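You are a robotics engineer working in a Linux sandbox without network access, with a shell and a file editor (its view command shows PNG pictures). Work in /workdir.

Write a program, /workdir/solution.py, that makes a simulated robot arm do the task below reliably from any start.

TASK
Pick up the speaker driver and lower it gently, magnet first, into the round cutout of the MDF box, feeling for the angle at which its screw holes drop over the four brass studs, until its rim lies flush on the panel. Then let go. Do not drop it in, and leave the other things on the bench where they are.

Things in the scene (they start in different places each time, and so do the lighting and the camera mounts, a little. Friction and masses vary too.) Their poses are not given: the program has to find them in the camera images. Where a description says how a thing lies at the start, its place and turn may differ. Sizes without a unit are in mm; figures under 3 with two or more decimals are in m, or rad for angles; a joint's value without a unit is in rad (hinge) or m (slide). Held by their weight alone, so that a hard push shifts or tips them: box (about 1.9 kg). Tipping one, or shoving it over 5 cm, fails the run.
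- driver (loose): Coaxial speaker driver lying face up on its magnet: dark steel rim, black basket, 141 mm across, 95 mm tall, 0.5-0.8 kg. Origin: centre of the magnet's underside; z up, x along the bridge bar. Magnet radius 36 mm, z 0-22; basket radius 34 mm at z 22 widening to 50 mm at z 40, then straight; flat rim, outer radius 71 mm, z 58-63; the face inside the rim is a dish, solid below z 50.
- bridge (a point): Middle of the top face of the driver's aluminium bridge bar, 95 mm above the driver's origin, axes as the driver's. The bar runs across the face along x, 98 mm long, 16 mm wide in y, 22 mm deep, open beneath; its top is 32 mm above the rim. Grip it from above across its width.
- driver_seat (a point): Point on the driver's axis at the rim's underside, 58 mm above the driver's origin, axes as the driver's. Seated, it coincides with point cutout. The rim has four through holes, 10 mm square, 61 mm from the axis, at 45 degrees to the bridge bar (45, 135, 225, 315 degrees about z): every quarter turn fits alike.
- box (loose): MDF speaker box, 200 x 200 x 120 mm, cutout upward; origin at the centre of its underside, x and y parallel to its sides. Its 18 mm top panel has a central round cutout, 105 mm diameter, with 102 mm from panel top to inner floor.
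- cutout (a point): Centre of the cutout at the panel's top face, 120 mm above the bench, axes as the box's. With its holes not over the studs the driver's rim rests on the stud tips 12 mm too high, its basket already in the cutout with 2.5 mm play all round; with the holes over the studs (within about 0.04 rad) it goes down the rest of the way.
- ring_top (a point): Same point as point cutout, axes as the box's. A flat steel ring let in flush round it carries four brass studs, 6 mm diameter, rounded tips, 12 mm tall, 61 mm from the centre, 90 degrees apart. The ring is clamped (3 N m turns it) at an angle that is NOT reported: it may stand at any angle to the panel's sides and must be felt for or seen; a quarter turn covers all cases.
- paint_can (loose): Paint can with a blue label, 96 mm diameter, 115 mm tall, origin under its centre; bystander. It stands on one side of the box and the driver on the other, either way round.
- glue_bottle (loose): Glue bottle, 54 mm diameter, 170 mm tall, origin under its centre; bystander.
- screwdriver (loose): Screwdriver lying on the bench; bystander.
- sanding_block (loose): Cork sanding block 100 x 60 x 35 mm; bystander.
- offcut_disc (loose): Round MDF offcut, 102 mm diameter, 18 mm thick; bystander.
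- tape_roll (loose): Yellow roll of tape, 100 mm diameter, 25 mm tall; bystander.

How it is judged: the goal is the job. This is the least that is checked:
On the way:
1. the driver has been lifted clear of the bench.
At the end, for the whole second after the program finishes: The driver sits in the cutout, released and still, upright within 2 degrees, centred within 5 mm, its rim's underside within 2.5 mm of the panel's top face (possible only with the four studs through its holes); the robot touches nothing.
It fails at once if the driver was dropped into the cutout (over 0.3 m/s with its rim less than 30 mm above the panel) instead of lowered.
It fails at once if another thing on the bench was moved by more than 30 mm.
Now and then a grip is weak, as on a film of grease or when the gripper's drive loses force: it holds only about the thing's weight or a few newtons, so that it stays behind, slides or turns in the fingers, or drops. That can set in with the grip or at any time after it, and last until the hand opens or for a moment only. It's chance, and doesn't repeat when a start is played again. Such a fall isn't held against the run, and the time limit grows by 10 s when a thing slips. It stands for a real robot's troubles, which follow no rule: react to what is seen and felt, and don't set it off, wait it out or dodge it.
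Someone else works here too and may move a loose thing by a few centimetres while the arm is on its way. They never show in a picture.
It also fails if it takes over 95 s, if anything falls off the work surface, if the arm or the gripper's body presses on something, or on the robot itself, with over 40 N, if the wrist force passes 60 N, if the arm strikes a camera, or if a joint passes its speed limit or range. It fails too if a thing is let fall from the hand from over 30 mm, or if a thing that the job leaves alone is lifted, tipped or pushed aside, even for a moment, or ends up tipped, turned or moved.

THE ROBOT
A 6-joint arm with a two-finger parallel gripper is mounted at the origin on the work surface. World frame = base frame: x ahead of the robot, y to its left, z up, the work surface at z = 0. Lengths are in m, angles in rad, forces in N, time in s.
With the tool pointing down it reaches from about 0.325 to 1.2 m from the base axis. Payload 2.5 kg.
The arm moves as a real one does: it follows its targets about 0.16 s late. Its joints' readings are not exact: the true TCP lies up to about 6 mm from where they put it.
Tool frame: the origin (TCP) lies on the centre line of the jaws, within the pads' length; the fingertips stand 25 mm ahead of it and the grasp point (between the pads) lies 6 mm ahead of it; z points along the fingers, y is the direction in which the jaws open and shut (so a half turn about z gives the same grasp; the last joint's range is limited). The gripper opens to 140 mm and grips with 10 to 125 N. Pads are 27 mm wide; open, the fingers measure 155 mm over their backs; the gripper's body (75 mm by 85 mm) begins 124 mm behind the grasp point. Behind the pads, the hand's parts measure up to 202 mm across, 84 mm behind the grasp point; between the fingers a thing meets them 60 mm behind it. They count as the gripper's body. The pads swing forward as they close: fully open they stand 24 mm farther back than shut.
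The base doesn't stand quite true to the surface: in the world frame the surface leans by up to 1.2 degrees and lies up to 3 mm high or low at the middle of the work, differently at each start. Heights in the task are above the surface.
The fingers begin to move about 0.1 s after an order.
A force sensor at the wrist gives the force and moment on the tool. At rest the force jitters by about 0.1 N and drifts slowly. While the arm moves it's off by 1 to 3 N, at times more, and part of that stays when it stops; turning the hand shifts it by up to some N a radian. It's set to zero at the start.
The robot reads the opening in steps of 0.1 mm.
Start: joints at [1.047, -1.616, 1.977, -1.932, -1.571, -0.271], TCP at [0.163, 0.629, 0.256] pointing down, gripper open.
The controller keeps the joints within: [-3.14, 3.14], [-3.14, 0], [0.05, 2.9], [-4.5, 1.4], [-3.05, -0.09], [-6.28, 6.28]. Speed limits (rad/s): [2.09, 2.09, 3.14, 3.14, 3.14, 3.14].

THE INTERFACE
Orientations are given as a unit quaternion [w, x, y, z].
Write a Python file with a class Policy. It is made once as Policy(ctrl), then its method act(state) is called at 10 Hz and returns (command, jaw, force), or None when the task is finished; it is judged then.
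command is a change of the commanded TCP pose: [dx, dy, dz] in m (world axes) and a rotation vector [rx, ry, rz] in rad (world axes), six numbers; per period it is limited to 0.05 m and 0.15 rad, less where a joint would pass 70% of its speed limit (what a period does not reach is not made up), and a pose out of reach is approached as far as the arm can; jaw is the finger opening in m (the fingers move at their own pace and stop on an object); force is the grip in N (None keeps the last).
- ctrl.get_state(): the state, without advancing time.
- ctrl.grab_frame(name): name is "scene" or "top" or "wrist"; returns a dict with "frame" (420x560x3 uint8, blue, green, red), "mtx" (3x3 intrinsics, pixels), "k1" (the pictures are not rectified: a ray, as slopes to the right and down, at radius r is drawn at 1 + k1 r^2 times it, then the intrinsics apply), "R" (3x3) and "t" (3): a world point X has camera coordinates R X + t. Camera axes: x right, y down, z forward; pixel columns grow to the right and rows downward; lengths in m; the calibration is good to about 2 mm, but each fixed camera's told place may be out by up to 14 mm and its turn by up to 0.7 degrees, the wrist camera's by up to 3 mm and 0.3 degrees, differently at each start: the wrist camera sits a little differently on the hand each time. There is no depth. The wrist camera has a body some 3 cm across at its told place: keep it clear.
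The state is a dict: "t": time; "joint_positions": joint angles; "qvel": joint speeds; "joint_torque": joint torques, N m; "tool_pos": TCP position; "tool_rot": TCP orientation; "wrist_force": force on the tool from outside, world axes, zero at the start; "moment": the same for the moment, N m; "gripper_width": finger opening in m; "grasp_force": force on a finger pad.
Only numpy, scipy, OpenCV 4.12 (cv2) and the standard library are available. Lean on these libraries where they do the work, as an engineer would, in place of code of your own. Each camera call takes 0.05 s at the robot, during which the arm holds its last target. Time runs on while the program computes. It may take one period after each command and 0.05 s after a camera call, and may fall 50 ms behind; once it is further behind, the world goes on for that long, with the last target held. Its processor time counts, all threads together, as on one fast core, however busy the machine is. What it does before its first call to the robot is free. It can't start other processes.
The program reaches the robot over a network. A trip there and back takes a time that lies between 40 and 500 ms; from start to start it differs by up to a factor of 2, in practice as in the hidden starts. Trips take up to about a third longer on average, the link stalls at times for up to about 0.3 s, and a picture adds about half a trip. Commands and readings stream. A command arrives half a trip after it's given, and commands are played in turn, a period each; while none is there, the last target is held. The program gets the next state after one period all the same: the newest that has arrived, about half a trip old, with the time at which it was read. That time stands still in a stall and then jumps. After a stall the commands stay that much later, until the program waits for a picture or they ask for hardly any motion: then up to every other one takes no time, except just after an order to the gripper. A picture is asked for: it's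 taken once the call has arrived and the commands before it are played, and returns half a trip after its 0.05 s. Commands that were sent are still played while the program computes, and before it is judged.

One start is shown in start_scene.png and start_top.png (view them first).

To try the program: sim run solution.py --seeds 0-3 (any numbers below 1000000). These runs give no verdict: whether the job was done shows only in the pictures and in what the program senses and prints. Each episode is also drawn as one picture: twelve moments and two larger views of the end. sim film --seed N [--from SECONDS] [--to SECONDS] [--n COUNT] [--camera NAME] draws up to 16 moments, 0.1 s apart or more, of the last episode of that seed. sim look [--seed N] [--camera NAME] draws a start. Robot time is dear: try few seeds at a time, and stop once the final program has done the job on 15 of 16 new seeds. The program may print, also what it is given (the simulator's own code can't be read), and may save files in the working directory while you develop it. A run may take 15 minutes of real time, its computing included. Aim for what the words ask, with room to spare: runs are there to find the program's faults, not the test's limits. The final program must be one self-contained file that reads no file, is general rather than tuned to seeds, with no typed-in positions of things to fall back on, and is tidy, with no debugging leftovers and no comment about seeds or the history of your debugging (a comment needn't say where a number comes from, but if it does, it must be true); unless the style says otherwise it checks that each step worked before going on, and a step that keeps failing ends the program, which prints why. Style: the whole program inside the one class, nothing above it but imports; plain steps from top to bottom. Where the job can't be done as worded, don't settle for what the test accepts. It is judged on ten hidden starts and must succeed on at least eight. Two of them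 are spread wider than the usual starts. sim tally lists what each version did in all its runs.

View /workdir/start_scene.png

View /workdir/start_top.png

```bash
cd /workdir; ls -la; sim --help; python3 -c "import cv2,scipy,numpy;print(cv2.__version__,scipy.__version__,numpy.__version__)"; nproc
```

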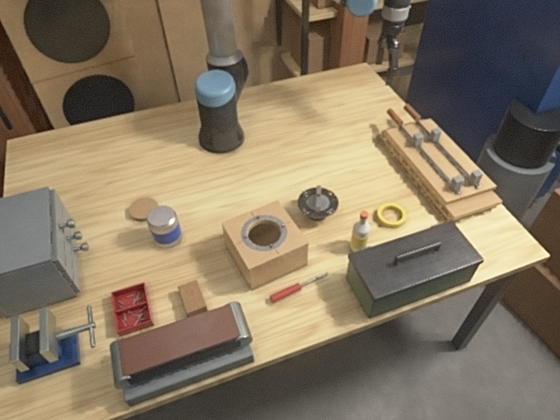

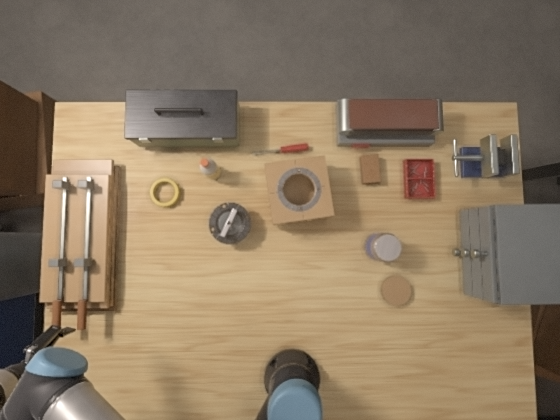

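```text
total 636
drwxr-xr-x  3 agent agent   4096 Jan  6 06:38 .
drwxr-xr-x 23 root  root    4096 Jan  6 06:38 ..
drwxr-xr-x  2 agent agent   4096 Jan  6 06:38 pics
-rw-r--r--  1 agent agent 350613 Jan  1  1970 start_scene.png
-rw-r--r--  1 agent agent 284158 Jan  1  1970 start_top.png
usage: sim [-h] {run,look,film,tally} ...

positional arguments:
  {run,look,film,tally}

options:
  -h, --help            show this help message and exit
4.12.0 1.16.1 2.3.5
4
```

```bash
cd /workdir; sim run --help; sim look --help; sim film --help; sim tally --help; ls pics
```

```text
usage: sim run [-h] [--seeds SEEDS] [--film] program

positional arguments:
  program

options:
  -h, --help     show this help message and exit
  --seeds SEEDS
  --film
usage: sim look [-h] [--seed SEED] [--camera CAMERA]

options:
  -h, --help       show this help message and exit
  --seed SEED
  --camera CAMERA
usage: sim film [-h] [--seed SEED] [--from START] [--to STOP] [--n N]
                [--camera CAMERA]

options:
  -h, --help       show this help message and exit
  --seed SEED
  --from START
  --to STOP
  --n N
  --camera CAMERA
usage: sim tally [-h] [program]

positional arguments:
  program

options:
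  -h, --help  show this help message and exit
```

```bash
cd /workdir; for s in 1 2 3 4 5 6; do sim look --seed $s --camera top; done; sim look --seed 1 --camera wrist; ls pics
```

```text
picture: /workdir/pics/look_1.png
picture: /workdir/pics/look_2.png
picture: /workdir/pics/look_3.png
picture: /workdir/pics/look_4.png
picture: /workdir/pics/look_5.png
picture: /workdir/pics/look_6.png
picture: /workdir/pics/look_7.png
look_1.png
look_2.png
look_3.png
look_4.png
look_5.png
look_6.png
look_7.png
```

```bash
cd /workdir; python3 -c "
import cv2,numpy as np
im=[cv2.imread(f'pics/look_{i}.png') for i in range(1,8)]
print([i.shape for i in im])
cv2.imwrite('m.png',np.vstack([np.hstack(im[:3]),np.hstack(im[3:6])]))"
```

View /workdir/m.png

View /workdir/pics/look_7.png

```text
[(420, 560, 3), (420, 560, 3), (420, 560, 3), (420, 560, 3), (420, 560, 3), (420, 560, 3), (420, 560, 3)]
```

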